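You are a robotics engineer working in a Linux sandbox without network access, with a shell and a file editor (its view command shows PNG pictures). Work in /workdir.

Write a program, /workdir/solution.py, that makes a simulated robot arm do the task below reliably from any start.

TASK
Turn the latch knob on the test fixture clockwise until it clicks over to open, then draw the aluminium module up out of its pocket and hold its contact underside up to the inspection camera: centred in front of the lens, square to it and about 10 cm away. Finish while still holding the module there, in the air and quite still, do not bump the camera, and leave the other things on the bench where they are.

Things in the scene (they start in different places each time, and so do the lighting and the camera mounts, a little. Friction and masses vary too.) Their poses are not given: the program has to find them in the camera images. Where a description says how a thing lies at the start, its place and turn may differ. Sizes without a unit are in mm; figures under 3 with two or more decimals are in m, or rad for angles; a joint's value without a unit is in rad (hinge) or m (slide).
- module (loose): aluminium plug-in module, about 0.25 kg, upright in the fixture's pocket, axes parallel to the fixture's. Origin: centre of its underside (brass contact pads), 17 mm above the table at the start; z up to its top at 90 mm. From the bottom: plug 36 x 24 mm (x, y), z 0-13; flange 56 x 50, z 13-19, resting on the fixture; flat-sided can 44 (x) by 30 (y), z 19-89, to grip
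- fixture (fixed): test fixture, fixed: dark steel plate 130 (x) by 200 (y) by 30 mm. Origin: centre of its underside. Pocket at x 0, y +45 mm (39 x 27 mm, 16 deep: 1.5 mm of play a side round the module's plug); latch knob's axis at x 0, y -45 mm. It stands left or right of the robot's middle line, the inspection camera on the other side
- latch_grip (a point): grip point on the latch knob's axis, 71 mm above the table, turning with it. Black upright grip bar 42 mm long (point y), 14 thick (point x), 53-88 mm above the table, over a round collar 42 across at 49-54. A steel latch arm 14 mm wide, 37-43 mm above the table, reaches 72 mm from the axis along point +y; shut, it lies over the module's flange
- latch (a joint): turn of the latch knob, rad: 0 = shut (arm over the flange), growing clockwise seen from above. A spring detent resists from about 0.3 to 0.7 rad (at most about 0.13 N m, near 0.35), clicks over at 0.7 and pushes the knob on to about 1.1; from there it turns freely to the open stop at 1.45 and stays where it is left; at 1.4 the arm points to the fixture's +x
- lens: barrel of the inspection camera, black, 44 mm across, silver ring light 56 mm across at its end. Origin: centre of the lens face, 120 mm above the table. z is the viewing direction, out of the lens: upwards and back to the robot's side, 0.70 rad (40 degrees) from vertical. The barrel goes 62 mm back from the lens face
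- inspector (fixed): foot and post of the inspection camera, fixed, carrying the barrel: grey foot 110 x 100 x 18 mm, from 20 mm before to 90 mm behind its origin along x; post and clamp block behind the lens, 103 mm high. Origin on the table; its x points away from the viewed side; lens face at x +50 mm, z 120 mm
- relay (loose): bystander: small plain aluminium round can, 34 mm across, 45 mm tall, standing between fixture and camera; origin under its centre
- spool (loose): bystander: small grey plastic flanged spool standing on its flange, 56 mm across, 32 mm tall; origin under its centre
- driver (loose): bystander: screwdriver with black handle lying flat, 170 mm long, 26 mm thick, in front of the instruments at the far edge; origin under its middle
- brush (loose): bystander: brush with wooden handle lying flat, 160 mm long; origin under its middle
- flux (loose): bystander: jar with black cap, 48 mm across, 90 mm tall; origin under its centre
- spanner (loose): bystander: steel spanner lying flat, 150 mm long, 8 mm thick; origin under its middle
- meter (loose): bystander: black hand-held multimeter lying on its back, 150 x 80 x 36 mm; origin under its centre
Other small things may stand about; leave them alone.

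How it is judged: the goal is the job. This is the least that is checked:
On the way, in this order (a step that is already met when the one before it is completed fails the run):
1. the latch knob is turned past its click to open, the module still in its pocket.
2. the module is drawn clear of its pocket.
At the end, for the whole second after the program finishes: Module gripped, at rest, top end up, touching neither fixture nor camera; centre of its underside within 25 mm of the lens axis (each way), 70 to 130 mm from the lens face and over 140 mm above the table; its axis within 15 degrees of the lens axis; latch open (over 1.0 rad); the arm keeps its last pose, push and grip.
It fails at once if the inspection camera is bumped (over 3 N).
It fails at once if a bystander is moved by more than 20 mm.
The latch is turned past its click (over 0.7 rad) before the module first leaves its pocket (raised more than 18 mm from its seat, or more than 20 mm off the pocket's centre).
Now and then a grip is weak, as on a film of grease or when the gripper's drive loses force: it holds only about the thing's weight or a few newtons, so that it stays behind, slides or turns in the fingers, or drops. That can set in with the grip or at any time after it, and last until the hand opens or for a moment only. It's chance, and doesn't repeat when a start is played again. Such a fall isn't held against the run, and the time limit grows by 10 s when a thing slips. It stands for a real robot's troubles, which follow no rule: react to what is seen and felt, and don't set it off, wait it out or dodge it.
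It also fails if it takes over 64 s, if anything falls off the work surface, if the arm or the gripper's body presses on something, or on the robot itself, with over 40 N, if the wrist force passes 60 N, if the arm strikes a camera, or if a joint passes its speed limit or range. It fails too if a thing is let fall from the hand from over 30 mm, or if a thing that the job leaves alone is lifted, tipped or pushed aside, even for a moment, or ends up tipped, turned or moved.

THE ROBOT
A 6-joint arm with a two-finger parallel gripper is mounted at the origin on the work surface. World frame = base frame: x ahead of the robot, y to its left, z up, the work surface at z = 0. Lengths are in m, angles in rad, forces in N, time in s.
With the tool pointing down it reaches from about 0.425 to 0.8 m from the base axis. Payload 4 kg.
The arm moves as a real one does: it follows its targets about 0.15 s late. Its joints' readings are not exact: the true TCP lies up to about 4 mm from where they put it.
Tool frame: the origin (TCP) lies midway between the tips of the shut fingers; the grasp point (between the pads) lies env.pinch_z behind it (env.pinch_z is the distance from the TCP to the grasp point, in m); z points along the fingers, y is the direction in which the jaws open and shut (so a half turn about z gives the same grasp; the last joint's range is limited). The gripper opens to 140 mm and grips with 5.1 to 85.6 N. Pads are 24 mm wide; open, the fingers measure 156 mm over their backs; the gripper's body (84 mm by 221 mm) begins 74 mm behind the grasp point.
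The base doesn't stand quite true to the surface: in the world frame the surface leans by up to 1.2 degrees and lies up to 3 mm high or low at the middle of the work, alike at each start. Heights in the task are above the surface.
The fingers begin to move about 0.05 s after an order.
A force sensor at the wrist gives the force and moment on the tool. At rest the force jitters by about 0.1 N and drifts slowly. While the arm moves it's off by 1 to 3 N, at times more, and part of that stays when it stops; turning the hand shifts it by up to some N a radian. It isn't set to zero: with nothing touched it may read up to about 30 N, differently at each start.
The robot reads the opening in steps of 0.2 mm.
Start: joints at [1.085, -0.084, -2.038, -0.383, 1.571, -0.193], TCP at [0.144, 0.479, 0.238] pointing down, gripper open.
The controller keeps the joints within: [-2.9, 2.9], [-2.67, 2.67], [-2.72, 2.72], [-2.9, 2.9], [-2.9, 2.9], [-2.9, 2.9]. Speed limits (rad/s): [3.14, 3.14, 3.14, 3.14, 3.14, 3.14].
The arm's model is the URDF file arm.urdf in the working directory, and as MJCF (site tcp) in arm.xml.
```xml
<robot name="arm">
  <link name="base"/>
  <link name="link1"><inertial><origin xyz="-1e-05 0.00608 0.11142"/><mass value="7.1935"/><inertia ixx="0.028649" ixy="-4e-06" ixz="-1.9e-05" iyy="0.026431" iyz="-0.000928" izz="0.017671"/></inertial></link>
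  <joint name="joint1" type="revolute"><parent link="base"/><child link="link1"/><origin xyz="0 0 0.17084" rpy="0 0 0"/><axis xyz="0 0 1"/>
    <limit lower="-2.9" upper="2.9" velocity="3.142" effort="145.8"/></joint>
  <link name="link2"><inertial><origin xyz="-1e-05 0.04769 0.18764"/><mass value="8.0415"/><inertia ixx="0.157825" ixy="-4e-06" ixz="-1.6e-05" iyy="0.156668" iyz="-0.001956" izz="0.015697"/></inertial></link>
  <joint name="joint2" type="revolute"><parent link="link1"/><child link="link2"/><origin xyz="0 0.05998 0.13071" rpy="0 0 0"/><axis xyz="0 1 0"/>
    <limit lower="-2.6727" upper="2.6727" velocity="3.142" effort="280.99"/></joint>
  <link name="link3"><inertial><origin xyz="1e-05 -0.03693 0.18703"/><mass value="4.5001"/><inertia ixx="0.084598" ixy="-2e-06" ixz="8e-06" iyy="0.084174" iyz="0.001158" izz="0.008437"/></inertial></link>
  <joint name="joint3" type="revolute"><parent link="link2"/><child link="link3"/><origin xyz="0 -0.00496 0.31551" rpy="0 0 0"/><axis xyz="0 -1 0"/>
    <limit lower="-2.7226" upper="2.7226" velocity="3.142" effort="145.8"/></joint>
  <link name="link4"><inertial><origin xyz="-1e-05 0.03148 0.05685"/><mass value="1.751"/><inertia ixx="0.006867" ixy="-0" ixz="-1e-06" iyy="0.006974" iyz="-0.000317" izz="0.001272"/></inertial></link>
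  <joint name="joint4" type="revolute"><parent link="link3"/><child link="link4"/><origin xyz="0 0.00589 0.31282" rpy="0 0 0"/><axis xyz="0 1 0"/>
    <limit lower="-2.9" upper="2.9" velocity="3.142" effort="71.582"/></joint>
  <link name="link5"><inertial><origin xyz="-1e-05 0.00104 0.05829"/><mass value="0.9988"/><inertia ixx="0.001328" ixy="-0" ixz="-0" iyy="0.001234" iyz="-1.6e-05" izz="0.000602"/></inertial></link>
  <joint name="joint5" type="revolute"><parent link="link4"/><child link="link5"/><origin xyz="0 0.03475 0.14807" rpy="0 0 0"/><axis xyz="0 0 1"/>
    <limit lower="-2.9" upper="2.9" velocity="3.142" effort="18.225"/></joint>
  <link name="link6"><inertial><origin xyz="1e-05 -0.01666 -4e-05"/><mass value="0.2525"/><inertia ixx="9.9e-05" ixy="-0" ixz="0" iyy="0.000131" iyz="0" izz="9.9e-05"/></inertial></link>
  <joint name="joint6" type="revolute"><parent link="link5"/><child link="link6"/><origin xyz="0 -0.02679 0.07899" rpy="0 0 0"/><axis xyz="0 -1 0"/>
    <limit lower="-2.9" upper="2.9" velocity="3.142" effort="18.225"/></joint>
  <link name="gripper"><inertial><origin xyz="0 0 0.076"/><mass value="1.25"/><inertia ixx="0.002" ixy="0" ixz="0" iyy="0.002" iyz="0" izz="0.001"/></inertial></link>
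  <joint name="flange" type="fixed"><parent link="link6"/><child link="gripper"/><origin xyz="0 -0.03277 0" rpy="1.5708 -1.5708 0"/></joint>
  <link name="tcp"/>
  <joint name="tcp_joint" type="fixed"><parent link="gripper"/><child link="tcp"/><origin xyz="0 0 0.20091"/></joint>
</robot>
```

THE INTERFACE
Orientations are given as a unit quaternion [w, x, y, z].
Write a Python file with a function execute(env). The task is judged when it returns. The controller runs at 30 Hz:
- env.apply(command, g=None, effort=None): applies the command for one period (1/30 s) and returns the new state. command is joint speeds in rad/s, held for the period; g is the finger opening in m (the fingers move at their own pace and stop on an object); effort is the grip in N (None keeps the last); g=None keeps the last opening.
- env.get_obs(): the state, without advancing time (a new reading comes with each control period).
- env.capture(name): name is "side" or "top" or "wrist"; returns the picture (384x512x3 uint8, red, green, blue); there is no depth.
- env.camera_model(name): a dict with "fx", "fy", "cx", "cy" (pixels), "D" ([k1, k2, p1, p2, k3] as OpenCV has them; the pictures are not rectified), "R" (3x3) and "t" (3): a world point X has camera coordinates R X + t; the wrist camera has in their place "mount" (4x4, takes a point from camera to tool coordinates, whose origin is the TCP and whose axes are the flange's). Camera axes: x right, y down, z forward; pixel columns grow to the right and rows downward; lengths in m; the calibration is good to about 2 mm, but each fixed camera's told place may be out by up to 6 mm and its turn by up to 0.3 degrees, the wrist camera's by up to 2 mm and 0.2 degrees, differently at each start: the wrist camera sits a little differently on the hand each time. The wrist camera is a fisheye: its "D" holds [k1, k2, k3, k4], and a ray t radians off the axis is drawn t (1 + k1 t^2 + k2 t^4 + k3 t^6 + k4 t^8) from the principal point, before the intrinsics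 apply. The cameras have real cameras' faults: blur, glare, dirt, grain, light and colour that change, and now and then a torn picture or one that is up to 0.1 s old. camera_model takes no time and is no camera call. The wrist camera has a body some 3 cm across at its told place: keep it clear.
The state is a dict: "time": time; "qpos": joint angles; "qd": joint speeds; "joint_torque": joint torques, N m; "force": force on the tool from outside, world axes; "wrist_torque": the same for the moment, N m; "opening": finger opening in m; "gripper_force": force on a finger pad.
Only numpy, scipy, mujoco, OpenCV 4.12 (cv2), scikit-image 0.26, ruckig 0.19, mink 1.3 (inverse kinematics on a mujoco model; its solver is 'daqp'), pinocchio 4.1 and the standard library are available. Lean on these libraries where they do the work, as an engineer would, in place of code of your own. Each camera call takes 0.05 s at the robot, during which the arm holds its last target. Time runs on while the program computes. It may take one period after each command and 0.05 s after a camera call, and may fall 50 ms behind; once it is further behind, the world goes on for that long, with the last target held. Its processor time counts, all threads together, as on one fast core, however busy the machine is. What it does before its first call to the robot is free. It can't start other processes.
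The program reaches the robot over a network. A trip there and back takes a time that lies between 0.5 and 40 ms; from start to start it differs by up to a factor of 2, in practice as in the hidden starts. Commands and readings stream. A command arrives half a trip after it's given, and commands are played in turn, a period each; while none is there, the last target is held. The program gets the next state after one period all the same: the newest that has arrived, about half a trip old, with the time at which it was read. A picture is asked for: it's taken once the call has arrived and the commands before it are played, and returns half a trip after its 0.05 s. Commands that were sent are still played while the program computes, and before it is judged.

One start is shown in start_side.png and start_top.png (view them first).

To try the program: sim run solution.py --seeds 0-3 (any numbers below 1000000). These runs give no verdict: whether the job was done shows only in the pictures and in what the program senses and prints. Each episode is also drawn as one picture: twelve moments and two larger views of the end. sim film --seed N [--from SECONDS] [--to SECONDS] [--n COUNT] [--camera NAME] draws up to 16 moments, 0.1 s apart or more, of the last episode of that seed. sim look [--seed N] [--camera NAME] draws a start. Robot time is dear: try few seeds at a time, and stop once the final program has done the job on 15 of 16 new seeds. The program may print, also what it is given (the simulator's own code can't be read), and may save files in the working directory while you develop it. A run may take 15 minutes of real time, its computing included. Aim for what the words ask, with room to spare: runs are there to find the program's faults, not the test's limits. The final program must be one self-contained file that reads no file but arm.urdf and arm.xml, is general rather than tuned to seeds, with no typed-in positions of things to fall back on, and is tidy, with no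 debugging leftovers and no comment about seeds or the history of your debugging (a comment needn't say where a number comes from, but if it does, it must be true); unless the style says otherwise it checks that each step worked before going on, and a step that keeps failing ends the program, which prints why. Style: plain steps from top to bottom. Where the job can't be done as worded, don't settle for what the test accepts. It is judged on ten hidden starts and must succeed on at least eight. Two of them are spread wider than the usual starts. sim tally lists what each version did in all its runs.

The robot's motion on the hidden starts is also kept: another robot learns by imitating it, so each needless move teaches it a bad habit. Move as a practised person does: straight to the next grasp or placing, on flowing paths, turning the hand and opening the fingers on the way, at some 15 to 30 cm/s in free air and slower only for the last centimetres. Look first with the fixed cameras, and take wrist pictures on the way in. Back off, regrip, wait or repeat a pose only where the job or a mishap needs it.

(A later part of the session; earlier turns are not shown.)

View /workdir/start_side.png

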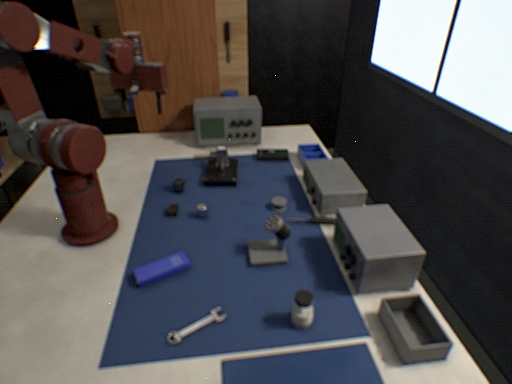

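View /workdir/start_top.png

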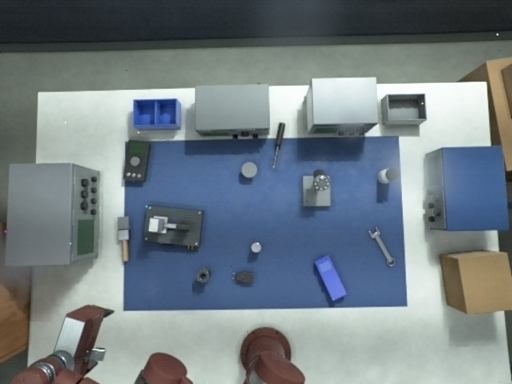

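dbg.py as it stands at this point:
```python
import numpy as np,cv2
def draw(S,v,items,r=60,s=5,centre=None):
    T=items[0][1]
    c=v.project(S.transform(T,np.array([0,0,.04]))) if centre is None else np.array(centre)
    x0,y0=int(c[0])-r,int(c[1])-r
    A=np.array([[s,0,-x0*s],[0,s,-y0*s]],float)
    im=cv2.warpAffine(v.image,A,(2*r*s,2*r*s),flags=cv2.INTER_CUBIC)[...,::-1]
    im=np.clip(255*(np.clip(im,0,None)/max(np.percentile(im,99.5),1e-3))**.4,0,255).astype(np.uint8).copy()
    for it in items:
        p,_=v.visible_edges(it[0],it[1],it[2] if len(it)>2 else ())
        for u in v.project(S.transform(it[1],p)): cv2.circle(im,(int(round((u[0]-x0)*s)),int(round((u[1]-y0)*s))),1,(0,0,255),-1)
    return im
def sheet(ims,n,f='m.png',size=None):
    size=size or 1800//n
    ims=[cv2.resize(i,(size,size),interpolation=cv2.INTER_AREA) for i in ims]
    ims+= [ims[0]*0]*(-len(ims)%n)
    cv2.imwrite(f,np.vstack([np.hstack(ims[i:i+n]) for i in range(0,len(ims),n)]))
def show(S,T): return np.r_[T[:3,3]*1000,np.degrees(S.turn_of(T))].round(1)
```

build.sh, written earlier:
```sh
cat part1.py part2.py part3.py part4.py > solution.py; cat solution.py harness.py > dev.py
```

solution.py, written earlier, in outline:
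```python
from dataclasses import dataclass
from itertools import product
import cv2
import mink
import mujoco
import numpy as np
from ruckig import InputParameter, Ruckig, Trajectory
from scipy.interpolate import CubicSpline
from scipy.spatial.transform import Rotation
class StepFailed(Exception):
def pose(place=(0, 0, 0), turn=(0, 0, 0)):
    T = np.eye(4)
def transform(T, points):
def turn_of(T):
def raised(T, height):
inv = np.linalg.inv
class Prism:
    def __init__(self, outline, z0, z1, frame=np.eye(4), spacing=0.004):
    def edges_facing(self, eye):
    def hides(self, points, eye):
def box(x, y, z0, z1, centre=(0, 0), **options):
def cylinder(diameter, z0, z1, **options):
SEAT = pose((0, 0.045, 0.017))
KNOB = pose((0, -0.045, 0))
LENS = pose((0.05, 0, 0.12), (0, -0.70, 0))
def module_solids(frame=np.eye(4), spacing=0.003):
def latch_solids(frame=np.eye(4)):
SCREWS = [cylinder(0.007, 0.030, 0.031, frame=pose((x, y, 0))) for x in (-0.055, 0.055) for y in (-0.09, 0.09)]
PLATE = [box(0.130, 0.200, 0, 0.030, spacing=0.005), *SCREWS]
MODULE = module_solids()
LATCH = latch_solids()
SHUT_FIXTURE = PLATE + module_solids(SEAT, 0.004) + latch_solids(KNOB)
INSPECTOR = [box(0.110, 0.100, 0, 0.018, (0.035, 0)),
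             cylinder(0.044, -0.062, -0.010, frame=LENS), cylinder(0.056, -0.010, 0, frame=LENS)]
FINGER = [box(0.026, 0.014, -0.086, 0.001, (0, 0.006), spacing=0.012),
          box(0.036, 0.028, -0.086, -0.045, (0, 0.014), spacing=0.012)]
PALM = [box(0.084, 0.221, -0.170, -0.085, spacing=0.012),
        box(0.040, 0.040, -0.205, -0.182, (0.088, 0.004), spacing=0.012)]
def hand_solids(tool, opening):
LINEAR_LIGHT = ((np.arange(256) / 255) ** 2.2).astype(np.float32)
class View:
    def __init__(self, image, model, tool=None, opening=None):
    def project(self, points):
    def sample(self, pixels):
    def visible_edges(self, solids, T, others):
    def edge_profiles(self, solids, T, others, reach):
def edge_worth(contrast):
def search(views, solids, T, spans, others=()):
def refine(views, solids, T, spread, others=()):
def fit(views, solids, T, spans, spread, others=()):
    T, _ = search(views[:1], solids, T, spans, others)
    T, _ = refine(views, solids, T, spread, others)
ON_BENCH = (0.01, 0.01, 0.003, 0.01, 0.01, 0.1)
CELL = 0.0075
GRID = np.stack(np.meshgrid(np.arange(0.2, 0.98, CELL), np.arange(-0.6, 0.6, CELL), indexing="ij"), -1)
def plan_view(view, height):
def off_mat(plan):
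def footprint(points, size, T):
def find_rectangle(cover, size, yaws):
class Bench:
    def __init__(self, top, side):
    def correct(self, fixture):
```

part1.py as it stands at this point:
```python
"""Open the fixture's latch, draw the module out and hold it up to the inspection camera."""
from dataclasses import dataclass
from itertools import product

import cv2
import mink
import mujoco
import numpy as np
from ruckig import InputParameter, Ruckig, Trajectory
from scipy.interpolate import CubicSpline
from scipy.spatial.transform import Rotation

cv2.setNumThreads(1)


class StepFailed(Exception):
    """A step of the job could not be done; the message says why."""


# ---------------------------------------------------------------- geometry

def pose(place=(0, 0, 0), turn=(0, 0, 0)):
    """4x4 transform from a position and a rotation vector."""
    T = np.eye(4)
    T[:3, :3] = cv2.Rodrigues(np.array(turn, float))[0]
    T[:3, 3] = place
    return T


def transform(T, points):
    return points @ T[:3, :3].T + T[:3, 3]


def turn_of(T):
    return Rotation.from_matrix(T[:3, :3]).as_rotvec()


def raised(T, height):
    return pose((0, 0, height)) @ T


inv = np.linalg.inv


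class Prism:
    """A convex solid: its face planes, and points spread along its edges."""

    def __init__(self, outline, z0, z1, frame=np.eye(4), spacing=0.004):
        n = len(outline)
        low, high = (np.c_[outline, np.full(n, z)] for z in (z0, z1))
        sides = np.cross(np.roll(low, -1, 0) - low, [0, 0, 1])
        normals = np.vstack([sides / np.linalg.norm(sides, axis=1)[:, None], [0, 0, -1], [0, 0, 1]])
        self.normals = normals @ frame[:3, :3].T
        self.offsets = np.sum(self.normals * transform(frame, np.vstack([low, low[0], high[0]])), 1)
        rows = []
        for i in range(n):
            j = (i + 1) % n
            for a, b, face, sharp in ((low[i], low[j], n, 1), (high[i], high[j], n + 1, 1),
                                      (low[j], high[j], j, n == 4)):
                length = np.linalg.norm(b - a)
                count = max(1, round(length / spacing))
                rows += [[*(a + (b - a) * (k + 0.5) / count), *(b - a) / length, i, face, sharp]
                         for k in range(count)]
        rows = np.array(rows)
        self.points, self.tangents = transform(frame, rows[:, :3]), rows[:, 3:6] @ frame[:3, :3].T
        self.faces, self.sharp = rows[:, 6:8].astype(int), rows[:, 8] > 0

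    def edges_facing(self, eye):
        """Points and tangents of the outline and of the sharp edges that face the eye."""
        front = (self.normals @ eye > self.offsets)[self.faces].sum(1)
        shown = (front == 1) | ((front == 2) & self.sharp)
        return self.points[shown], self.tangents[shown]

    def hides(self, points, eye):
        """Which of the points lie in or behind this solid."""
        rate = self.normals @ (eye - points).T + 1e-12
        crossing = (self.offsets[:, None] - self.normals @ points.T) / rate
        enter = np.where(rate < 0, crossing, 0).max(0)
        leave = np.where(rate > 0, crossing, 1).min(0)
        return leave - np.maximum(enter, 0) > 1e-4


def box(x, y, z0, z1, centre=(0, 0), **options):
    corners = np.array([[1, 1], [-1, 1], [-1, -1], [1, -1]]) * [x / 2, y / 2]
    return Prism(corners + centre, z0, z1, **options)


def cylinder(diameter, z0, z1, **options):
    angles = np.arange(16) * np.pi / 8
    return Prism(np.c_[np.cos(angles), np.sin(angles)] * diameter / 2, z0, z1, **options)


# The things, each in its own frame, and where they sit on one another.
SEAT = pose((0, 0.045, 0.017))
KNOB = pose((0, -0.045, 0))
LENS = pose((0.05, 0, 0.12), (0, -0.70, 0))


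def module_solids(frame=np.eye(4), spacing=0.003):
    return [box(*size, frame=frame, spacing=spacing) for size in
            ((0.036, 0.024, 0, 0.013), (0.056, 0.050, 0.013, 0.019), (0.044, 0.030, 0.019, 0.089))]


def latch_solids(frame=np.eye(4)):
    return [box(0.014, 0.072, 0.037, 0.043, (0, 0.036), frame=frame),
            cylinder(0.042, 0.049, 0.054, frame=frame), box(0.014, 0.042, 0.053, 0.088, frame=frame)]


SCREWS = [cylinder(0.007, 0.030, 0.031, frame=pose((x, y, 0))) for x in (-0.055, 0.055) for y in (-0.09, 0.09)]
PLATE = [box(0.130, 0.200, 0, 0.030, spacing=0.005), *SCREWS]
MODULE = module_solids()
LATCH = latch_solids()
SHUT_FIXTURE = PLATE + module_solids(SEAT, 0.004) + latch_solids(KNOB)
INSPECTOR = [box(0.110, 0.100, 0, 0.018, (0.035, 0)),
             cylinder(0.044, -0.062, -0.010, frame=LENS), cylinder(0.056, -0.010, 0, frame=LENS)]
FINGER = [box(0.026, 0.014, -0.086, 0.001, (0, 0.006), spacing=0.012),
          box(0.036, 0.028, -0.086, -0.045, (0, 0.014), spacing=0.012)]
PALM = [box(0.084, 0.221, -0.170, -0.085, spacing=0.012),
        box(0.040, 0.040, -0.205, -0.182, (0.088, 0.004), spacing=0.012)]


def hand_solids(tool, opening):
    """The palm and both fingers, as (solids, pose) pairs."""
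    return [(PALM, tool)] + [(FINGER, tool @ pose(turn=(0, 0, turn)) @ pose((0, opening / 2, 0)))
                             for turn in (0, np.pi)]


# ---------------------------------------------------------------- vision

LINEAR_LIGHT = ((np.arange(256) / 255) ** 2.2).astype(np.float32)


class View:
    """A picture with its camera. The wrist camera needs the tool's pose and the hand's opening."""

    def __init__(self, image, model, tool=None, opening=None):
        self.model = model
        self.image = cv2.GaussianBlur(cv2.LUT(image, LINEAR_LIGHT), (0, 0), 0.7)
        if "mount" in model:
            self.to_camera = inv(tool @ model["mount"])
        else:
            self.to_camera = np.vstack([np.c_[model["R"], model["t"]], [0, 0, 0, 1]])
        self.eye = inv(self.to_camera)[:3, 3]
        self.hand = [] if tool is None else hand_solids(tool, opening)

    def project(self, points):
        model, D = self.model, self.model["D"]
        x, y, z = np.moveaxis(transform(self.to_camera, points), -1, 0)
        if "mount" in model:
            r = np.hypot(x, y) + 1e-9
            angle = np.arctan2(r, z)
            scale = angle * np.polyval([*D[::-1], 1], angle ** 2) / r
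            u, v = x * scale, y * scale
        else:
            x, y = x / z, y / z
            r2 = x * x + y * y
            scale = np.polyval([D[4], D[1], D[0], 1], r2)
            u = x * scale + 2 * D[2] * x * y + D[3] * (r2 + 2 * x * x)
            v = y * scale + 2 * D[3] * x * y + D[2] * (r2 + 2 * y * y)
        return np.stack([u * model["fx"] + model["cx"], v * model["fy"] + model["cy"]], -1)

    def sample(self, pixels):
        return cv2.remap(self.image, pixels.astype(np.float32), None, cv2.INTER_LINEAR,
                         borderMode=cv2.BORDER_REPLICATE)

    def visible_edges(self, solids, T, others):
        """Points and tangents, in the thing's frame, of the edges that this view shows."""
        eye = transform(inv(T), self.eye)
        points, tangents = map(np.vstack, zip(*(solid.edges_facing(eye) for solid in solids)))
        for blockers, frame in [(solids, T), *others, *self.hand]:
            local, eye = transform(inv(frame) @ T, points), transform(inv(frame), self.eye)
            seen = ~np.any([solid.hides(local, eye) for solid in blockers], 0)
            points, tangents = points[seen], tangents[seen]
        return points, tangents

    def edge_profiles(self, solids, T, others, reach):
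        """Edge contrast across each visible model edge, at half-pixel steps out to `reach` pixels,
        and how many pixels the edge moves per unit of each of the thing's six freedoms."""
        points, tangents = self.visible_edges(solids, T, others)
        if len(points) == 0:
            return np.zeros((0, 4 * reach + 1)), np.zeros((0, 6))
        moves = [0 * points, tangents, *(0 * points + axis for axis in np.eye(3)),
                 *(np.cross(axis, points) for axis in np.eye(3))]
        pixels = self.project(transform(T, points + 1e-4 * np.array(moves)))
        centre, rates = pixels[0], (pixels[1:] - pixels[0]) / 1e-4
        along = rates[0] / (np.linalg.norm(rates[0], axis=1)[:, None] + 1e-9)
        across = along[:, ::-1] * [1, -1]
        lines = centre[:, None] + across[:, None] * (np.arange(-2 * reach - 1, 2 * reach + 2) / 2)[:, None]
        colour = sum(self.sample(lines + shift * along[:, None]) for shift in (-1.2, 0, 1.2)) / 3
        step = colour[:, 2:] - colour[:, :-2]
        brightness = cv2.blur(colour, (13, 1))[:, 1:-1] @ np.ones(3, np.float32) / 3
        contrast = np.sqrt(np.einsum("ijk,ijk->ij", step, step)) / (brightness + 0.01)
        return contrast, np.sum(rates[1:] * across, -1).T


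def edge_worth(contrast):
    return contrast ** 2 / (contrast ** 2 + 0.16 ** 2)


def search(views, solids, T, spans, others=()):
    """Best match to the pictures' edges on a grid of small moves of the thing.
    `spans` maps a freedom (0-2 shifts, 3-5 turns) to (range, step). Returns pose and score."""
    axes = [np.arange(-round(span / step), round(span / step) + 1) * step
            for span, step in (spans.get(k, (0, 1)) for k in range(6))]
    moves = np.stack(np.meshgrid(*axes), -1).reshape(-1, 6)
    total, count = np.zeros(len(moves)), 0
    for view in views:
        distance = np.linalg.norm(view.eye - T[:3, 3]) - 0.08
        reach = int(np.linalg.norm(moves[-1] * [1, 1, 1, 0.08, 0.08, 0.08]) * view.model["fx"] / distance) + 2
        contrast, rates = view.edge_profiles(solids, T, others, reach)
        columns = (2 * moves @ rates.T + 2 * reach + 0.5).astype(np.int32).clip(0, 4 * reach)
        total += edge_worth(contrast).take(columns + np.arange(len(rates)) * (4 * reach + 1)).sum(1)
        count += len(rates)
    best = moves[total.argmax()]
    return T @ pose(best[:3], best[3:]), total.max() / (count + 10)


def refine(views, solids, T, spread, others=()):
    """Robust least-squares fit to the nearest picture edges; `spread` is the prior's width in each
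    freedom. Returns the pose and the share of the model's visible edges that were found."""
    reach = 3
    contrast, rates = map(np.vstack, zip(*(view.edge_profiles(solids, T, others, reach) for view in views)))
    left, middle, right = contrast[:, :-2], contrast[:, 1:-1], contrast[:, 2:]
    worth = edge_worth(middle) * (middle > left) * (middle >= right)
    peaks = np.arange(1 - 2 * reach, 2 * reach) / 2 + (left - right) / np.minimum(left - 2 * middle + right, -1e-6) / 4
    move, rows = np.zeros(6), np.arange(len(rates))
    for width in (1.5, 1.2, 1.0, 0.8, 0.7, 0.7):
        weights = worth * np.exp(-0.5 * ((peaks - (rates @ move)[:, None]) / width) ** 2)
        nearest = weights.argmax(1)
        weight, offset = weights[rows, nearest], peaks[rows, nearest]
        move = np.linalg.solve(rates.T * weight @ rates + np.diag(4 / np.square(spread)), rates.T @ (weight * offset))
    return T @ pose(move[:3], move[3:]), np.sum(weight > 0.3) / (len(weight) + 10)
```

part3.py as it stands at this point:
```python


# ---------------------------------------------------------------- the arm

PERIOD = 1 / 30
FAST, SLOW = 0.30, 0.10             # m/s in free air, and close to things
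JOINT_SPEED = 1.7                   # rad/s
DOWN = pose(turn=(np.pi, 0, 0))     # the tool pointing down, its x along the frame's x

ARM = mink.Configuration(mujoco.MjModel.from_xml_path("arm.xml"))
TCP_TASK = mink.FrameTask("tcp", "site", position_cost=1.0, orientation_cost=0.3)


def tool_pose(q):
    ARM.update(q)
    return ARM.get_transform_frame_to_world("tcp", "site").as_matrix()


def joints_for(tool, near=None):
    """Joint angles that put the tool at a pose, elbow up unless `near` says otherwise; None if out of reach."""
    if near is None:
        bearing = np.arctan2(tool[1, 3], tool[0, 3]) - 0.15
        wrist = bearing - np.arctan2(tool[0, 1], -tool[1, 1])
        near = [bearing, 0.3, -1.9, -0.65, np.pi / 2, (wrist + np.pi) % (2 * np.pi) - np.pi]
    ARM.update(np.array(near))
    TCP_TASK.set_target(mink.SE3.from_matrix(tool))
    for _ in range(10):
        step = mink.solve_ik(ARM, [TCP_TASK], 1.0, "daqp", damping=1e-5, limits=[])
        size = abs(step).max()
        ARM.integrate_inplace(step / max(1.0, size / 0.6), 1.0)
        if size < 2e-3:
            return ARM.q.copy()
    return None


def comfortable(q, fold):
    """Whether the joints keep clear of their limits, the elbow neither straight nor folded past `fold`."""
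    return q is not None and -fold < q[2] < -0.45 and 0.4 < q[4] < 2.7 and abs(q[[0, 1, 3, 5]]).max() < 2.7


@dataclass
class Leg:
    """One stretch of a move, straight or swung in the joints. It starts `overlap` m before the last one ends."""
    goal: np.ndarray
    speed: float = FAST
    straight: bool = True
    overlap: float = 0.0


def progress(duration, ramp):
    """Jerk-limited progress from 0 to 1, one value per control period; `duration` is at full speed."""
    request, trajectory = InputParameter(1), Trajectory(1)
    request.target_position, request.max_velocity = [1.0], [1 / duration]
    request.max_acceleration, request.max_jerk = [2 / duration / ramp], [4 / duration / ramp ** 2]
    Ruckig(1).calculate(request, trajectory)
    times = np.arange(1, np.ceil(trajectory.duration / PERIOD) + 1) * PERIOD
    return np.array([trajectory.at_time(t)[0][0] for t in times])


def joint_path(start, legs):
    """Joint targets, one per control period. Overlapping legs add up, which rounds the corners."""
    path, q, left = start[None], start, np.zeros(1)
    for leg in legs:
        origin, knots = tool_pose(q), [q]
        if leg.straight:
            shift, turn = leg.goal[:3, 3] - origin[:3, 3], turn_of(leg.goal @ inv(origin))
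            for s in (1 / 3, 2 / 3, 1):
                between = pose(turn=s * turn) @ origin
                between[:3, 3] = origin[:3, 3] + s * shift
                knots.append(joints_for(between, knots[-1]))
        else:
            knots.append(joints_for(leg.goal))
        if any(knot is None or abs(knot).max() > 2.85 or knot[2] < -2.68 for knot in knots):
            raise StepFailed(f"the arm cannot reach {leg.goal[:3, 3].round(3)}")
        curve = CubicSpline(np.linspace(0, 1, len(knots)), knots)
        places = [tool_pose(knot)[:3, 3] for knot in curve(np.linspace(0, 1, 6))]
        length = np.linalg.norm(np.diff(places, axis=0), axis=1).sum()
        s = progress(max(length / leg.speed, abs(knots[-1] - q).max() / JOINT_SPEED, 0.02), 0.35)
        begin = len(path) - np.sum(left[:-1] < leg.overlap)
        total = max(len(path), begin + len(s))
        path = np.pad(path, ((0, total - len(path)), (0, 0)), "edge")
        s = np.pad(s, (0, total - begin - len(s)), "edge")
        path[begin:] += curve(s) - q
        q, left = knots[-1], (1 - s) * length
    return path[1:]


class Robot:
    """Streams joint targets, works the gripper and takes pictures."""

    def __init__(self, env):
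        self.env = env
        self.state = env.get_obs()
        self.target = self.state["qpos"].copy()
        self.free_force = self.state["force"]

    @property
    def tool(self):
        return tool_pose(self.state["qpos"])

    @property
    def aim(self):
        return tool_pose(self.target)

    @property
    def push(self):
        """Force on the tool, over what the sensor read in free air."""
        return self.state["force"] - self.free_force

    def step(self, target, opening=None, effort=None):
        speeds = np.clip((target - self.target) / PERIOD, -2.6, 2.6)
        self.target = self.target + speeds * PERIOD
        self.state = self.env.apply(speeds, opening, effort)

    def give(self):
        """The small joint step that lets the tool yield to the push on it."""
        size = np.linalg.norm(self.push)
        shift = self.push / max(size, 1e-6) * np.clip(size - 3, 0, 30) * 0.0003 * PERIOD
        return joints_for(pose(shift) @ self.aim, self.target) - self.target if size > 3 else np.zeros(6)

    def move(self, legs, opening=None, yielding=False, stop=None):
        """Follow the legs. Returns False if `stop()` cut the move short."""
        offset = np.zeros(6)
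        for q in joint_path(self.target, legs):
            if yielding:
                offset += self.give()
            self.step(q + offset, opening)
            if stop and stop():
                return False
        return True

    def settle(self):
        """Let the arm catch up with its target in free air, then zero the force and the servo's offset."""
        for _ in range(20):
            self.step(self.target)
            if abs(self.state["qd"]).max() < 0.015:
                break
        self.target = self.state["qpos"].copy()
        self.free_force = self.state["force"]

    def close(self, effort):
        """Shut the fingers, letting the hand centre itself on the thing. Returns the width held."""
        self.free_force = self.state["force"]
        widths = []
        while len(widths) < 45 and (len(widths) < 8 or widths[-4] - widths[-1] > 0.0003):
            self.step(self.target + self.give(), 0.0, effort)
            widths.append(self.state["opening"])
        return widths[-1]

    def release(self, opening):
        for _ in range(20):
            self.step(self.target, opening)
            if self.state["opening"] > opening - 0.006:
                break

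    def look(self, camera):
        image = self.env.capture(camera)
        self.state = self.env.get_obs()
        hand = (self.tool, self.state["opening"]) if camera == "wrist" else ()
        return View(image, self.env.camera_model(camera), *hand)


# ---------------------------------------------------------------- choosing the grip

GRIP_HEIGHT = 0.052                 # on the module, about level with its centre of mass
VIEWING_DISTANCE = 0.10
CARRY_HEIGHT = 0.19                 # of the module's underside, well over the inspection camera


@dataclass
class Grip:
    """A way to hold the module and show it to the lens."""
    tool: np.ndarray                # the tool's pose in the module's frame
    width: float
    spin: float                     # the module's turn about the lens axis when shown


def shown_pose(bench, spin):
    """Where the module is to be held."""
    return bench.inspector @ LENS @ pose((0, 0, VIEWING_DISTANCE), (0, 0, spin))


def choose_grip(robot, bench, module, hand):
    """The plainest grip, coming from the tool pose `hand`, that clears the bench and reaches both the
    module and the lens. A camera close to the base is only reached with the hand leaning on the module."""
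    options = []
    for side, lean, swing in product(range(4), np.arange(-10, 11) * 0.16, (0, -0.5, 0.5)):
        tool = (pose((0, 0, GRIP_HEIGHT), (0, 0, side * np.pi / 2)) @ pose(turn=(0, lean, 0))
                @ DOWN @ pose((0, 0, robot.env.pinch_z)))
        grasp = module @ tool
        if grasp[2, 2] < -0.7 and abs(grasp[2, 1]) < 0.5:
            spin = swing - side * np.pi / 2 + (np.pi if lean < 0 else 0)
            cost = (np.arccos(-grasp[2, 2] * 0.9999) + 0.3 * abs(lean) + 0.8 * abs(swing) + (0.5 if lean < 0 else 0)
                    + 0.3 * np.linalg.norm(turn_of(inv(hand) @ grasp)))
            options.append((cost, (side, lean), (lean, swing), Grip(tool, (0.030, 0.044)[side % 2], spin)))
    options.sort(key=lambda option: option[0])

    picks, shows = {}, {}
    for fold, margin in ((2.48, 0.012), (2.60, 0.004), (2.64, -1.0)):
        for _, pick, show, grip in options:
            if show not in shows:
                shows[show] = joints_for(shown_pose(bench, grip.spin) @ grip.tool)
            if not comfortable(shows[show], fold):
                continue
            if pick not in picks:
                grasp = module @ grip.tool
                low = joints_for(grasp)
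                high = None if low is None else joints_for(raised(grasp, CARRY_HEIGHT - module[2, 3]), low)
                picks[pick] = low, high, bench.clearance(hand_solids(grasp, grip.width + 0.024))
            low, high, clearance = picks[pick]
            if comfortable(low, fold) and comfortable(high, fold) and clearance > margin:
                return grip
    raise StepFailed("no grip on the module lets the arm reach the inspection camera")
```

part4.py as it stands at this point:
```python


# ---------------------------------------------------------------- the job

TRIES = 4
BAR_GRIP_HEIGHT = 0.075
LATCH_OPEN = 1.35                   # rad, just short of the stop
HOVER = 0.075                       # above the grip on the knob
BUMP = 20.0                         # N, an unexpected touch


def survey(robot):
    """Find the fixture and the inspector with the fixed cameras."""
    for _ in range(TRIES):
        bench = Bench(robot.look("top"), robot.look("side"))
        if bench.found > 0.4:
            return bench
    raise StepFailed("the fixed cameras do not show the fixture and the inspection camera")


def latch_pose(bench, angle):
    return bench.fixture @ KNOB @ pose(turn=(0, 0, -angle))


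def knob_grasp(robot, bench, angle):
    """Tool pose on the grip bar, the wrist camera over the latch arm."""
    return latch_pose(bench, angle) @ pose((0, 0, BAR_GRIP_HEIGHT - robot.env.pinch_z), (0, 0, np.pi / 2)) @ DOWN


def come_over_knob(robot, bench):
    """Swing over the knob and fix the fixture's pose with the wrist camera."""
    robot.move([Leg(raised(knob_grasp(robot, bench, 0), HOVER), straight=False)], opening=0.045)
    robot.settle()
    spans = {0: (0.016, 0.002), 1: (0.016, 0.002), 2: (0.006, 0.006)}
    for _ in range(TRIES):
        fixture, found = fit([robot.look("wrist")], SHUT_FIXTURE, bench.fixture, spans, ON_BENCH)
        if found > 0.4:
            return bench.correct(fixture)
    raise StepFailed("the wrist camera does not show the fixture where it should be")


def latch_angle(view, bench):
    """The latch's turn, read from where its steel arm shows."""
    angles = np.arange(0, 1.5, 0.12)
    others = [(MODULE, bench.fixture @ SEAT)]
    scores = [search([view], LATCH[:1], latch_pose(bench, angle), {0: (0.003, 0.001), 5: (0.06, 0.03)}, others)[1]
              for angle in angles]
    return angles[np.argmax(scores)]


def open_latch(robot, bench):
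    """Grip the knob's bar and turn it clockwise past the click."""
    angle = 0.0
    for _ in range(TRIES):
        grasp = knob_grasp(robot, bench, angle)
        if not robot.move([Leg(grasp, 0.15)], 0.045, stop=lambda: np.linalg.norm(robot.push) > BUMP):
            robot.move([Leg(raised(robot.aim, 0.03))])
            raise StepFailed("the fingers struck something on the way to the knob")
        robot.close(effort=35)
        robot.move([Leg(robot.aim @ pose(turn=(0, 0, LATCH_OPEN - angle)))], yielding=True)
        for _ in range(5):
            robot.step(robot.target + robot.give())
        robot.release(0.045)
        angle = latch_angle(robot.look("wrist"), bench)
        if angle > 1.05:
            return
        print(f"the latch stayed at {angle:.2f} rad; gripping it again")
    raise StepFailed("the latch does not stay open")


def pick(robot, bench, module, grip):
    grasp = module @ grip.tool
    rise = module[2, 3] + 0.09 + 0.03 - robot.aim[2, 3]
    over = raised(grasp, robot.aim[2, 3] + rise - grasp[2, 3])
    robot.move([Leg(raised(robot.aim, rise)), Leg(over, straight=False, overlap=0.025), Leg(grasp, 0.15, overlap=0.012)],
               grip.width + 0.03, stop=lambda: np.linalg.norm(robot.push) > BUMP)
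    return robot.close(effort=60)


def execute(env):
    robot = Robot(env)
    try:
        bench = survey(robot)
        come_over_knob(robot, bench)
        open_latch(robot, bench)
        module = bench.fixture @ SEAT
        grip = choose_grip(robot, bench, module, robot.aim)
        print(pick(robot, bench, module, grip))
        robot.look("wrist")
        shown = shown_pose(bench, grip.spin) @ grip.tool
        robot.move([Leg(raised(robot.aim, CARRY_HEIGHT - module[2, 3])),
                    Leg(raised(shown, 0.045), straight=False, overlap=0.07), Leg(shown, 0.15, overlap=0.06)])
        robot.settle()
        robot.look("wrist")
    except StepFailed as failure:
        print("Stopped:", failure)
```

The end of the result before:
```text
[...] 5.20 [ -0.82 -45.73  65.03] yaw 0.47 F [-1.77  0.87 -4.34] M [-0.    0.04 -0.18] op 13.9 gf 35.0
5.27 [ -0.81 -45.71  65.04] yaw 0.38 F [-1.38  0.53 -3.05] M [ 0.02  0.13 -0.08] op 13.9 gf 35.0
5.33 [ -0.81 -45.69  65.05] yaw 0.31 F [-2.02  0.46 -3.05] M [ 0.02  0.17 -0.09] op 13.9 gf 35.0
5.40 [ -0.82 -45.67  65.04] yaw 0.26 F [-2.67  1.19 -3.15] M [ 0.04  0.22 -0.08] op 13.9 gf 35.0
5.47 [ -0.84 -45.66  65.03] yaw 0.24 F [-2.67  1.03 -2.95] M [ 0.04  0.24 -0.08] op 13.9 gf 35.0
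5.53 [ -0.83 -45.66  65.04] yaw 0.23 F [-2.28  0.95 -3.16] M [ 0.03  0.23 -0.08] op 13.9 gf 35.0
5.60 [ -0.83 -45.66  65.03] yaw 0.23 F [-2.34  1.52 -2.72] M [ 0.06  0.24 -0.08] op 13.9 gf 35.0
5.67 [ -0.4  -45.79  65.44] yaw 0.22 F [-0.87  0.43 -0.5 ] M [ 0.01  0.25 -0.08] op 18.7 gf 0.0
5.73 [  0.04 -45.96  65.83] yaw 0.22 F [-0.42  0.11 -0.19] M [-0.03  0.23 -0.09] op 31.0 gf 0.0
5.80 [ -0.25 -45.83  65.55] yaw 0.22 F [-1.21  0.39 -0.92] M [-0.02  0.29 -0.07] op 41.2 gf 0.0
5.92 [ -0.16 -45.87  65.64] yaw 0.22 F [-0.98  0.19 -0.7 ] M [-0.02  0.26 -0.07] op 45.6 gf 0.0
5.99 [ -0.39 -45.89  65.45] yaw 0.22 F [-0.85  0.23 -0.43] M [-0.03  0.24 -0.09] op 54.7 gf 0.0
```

```bash
cd /workdir; cat > t6.py <<'E'
import pickle,sys,glob,numpy as np
import solution as S
from solution import *
from dbg import *
np.set_printoptions(suppress=True,linewidth=190,precision=2)
ims=[]
for f in sorted(glob.glob('data/r_*')):
    r=pickle.load(open(f,'rb')); g=[c[4] for c in r['calls'] if c[0]=='choose_grip'][0]
    V=[View(im,m,*((tool_pose(o['qpos']),o['opening']) if n=='wrist' else ())) for n,im,m,o in r['pics']]
    b=r['bench']
    ims.append(draw(S,V[3],[(LATCH,b['fixture']@KNOB@pose(turn=(0,0,-1.35))),(MODULE,b['fixture']@SEAT)],90,3))
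    for i in (4,5):
        M=tool_pose(r['pics'][i][3]['qpos'])@inv(g['tool'])
        ims.append(draw(S,V[i],[(MODULE,M)],55,6))
    ims.append(draw(S,V[-2],[(MODULE,M),(INSPECTOR,b['inspector'])],70,4))
sheet(ims,4)
E
python t6.py
```

View /workdir/m.png

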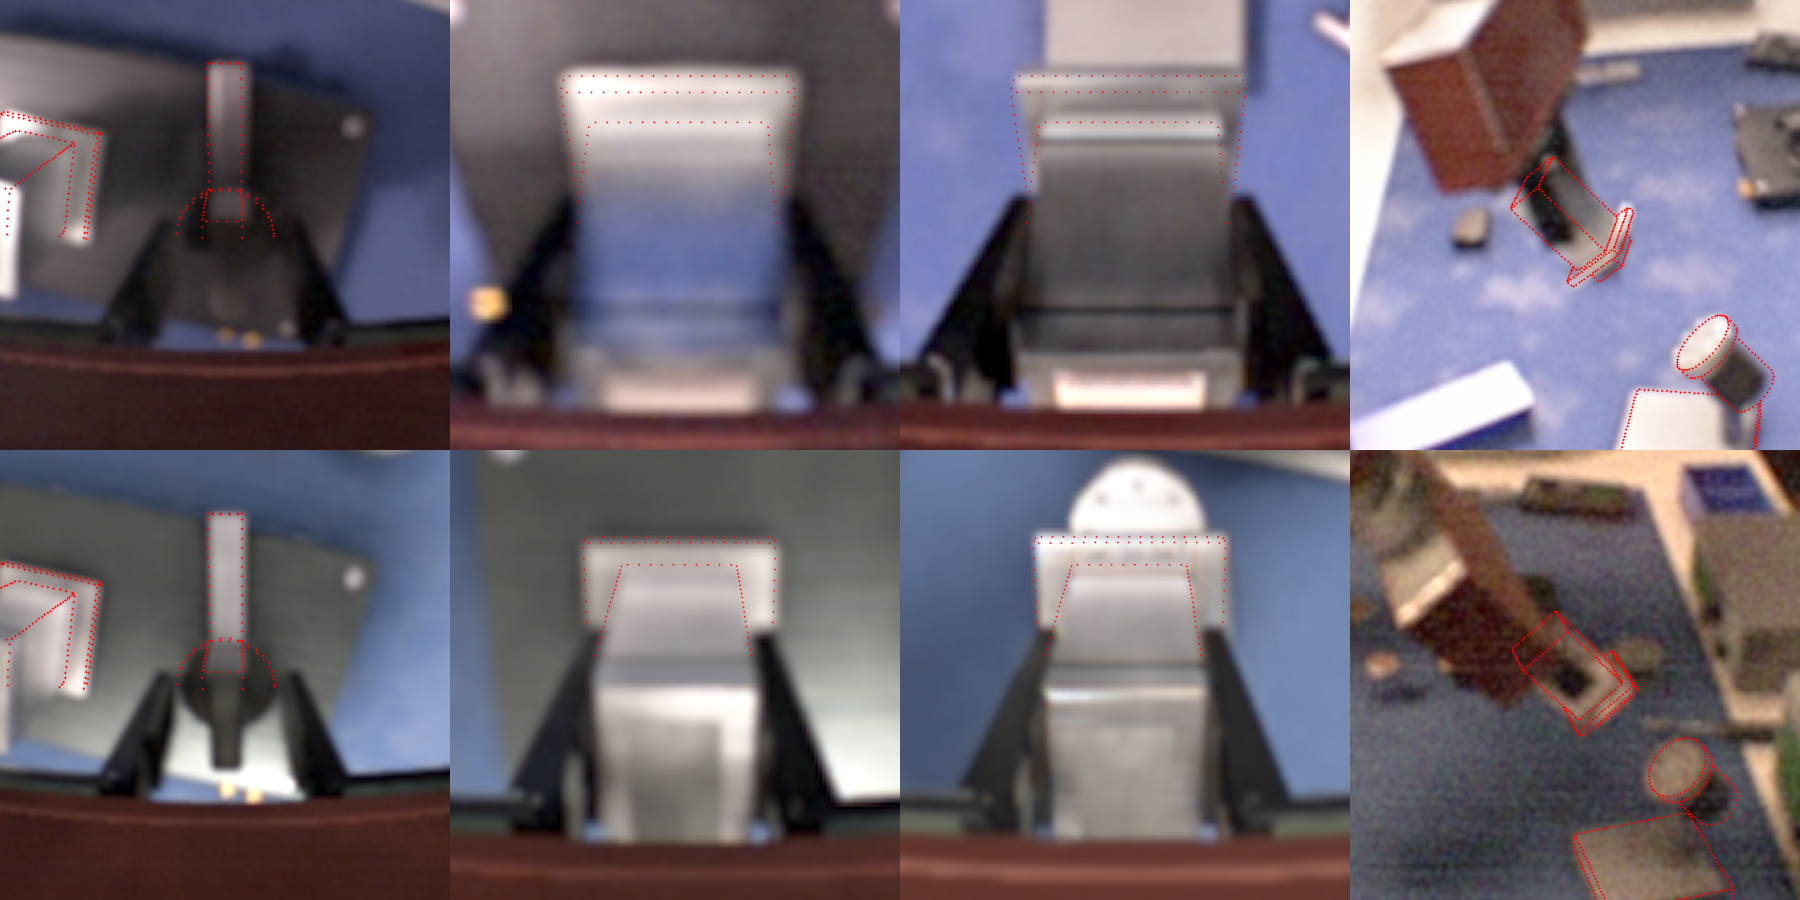

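```bash
cd /workdir; python - <<'E'
def sub(f,a,b):
    s=open(f).read(); assert a in s,a; open(f,'w').write(s.replace(a,b))
sub('part1.py','''def hand_solids(tool, opening):
    """The palm and both fingers, as (solids, pose) pairs."""
    return [(PALM, tool)] + [(FINGER, tool @ pose(turn=(0, 0, turn)) @ pose((0, opening / 2, 0)))
                             for turn in (0, np.pi)]''','''def hand_solids(tool, opening, palm=PALM):
    """The palm and both fingers, as (solids, pose) pairs."""
    return [(palm, tool)] + [(FINGER, tool @ pose(turn=(0, 0, turn)) @ pose((0, opening / 2, 0)))
                             for turn in (0, np.pi)]''')
sub('part1.py','''(0.088, 0.004), spacing=0.012)]
''','''(0.088, 0.004), spacing=0.012)]
PALM_AS_SEEN = [box(0.046, 0.221, -0.170, -0.085, spacing=0.1)]     # it narrows towards the fingers
''')
sub('part1.py','hand_solids(tool, opening)\n','hand_solids(tool, opening, PALM_AS_SEEN)\n')
sub('part1.py','''box(0.026, 0.014, -0.086, 0.001, (0, 0.006), spacing=0.012),
          box(0.036, 0.028, -0.086, -0.045, (0, 0.014), spacing=0.012)]''','''box(0.026, 0.012, -0.086, 0.001, (0, 0.0065), spacing=0.012),
          box(0.036, 0.026, -0.086, -0.045, (0, 0.0145), spacing=0.012)]''')
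s=open('part3.py').read()
a=s.index('    def settle(self)');b=s.index('    def release(')
s=s[:a]+'''    def settle(self):
        """Let the arm catch up with its target."""
        quiet = 0
        for _ in range(20):
            self.step(self.target)
            quiet = quiet + 1 if abs(self.state["qd"]).max() < 0.03 else 0
            if quiet == 2:
                break

    def zero(self):
        """At rest in free air: drop the offset between the joints' targets and readings, and the force's."""
        self.target = self.state["qpos"].copy()
        self.free_force = self.state["force"]

    def close(self, width):
        """Shut the fingers lightly on a thing, letting the hand centre itself. Returns whether they hold it."""
        self.free_force = self.state["force"]
        order, touching = self.state["opening"], 0
        for _ in range(60):
            order = max(0.0, order - (0.15 if order > width + 0.010 else 0.07) * PERIOD)
            self.step(self.target + self.give(), order, LIGHT_GRIP)
            opening = self.state["opening"]
            touching = touching + 1 if opening - order > 0.004 and self.state["gripper_force"] > 1 else 0
            centred = opening < width + 0.001 and np.linalg.norm(self.push) < 12
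            if (touching >= 2 and centred) or touching > 25 or opening < width - 0.005:
                break
        return abs(opening - width) < 0.004

'''+s[b:]
s=s.replace("* 0.0003 *","* 0.00015 *").replace("DOWN = pose","LIGHT_GRIP, KNOB_GRIP, FIRM_GRIP = 7, 14, 60    # N\nDOWN = pose")
s=s.replace("def move(self, legs, opening=None, yielding","def move(self, legs, opening=None, effort=None, yielding").replace("self.step(q + offset, opening)","self.step(q + offset, opening, effort)")
open('part3.py','w').write(s)
sub('part4.py','''        if found > 0.4:
            return bench.correct''','''        if found > 0.4:
            robot.zero()
            return bench.correct''')
sub('part4.py','robot.close(effort=35)','robot.close(0.014)')
sub('part4.py','angle)))], yielding=True)','angle)))], 0.0, KNOB_GRIP, yielding=True)')
sub('part4.py','robot.close(effort=60)','robot.close(grip.width)')
sub('part4.py','''        robot.look("wrist")
        shown''','''        shown''')
sub('part4.py','overlap=0.06)])','overlap=0.06)], 0.0, FIRM_GRIP)')
sub('part4.py','0.045','0.040')
E
cat > forces.py <<'E'
import pickle,sys,numpy as np,glob
for f in sys.argv[1:]:
    r=pickle.load(open(f,'rb')); L=r['log']; t=np.array([o['time'] for _,_,o in L]);F=np.array([o['force'] for _,_,o in L]);n=np.linalg.norm(F-F[0],axis=1)
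    print(f,'peak %.0f at %.1f'%(n.max(),t[n.argmax()]),'op',' '.join('%.0f/%.0f'%(o['opening']*1e3,o['gripper_force']) for _,_,o in L[90::9]))
E
sh build.sh; sim run dev.py --seeds 8-15 | grep -v drawn; python forces.py $(ls data/r_* | tail -8)
```

```text
seed 8: ran (14.65 s, 0.22 s of it while the program computed)
  peaks (forces smoothed over 0.04 s; joint_speed as a share of its limit): {'wrist_N': 19.81, 'joint_speed': 0.54}
  printed:
    True
    data/r_009_8171.pkl fit@0.2(0.70) fit@0.3(0.82) survey@0.3 fit@4.4(0.69) come_over_knob@4.4 latch_angle@7.7(1.32) open_latch@7.7 choose_grip@7.7 pick@9.9
seed 9: ran (12.94 s, 0.28 s of it while the program computed)
  peaks (forces smoothed over 0.04 s; joint_speed as a share of its limit): {'wrist_N': 20.09, 'joint_speed': 0.54}
  printed:
    True
    data/r_007_8170.pkl fit@0.3(0.62) fit@0.3(0.51) survey@0.3 fit@3.7(0.68) come_over_knob@3.7 latch_angle@6.9(1.32) open_latch@6.9 choose_grip@6.9 pick@9.3
seed 10: ran (13.8 s, 0.28 s of it while the program computed)
  peaks (forces smoothed over 0.04 s; joint_speed as a share of its limit): {'wrist_N': 31.7, 'joint_speed': 0.54}
  printed:
    True
    data/r_008_8167.pkl fit@0.2(0.73) fit@0.3(0.77) survey@0.3 fit@4.5(0.81) come_over_knob@4.5 latch_angle@7.3(1.32) open_latch@7.3 choose_grip@7.3 pick@9.5
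seed 11: ran (12.06 s, 0.23 s of it while the program computed)
  peaks (forces smoothed over 0.04 s; joint_speed as a share of its limit): {'wrist_N': 13.59, 'joint_speed': 0.54}
  printed:
    True
    data/r_006_8169.pkl fit@0.3(0.58) fit@0.3(0.67) survey@0.3 fit@2.3(0.78) come_over_knob@2.3 latch_angle@5.2(1.32) open_latch@5.2 choose_grip@5.2 pick@7.4
seed 12: ran (13.96 s, 0.23 s of it while the program computed)
  peaks (forces smoothed over 0.04 s; joint_speed as a share of its limit): {'wrist_N': 19.43, 'joint_speed': 0.54}
  printed:
    True
    data/r_010_9685.pkl fit@0.2(0.60) fit@0.3(0.53) survey@0.3 fit@4.5(0.73) come_over_knob@4.5 latch_angle@7.3(1.32) open_latch@7.3 choose_grip@7.3 pick@9.5
seed 13: ran (13.14 s, 0.21 s of it while the program computed)
  peaks (forces smoothed over 0.04 s; joint_speed as a share of its limit): {'wrist_N': 22.06, 'joint_speed': 0.54}
  printed:
    True
    data/r_012_9907.pkl fit@0.2(0.59) fit@0.3(0.66) survey@0.3 fit@3.2(0.68) come_over_knob@3.2 latch_angle@6.7(1.32) open_latch@6.7 choose_grip@6.7 pick@8.9
seed 14: ran (12.7 s, 0.21 s of it while the program computed)
  peaks (forces smoothed over 0.04 s; joint_speed as a share of its limit): {'wrist_N': 20.74, 'joint_speed': 0.54}
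  printed:
    True
    data/r_011_9940.pkl fit@0.2(0.70) fit@0.3(0.78) survey@0.3 fit@2.8(0.70) come_over_knob@2.8 latch_angle@6.2(1.32) open_latch@6.2 choose_grip@6.2 pick@8.4
seed 15: ran (13.34 s, 0.21 s of it while the program computed)
  peaks (forces smoothed over 0.04 s; joint_speed as a share of its limit): {'wrist_N': 22.6, 'joint_speed': 0.54}
  printed:
    True
    data/r_013_10044.pkl fit@0.2(0.70) fit@0.3(0.80) survey@0.3 fit@4.2(0.72) come_over_knob@4.2 latch_angle@7.0(1.32) open_latch@7.0 choose_grip@7.0 pick@9.2
8 run
data/r_006_8169.pkl peak 18 at 3.5 op 23/0 14/14 14/14 14/14 14/14 14/14 41/0 60/0 60/0 60/0 60/0 60/0 56/0 30/7 30/60 30/60 30/60 30/60 30/60 30/60 30/60 30/60 30/60 30/60
data/r_007_8170.pkl peak 21 at 4.9 op 40/0 40/0 40/0 40/0 39/0 15/7 14/7 14/14 14/14 14/14 14/14 19/0 58/0 60/0 60/0 60/0 60/0 60/0 60/0 34/0 30/60 30/60 30/60 30/60 30/60 30/60 30/60
data/r_008_8167.pkl peak 33 at 6.6 op 40/0 40/0 40/0 40/0 40/0 40/0 40/0 32/0 14/14 14/14 14/14 14/14 14/14 41/0 60/0 60/0 60/0 60/0 60/0 56/0 30/60 30/60 30/60 30/60 30/60 30/60 30/60 30/60 30/60 30/60
data/r_009_8171.pkl peak 21 at 6.9 op 40/0 40/0 40/0 40/0 40/0 40/0 40/0 20/0 15/7 14/7 14/14 14/14 14/14 14/14 31/0 59/0 60/0 60/0 60/0 60/0 60/0 34/1 30/60 30/60 30/60 30/60 30/60 30/60 30/60 30/60 30/60 30/60 30/60
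data/r_010_9685.pkl peak 21 at 6.3 op 40/0 40/0 40/0 40/0 40/0 40/0 40/0 36/0 14/14 14/14 14/14 14/14 14/14 40/0 60/0 60/0 60/0 60/0 60/0 59/0 30/7 30/60 30/60 30/60 30/60 30/60 30/60 30/60 30/60 30/60
data/r_011_9940.pkl peak 22 at 3.9 op 40/0 39/0 17/7 15/7 14/7 14/14 14/14 14/14 14/14 25/0 59/0 60/0 60/0 60/0 60/0 60/0 37/0 30/60 30/60 30/60 30/60 30/60 30/60 30/60 30/60 30/60
data/r_012_9907.pkl peak 22 at 5.2 op 40/0 40/0 40/0 20/7 18/7 16/7 14/14 14/14 14/14 14/14 14/14 39/0 60/0 60/0 60/0 60/0 60/0 59/0 30/7 30/60 30/60 30/60 30/60 30/60 30/60 30/60 30/60 30/60
data/r_013_10044.pkl peak 24 at 6.2 op 40/0 40/0 40/0 40/0 40/0 40/0 32/0 14/14 14/14 14/14 14/14 14/14 41/0 60/0 60/0 60/0 60/0 60/0 56/0 30/7 30/60 30/60 30/60 30/60 30/60 30/60 30/60 30/60
```

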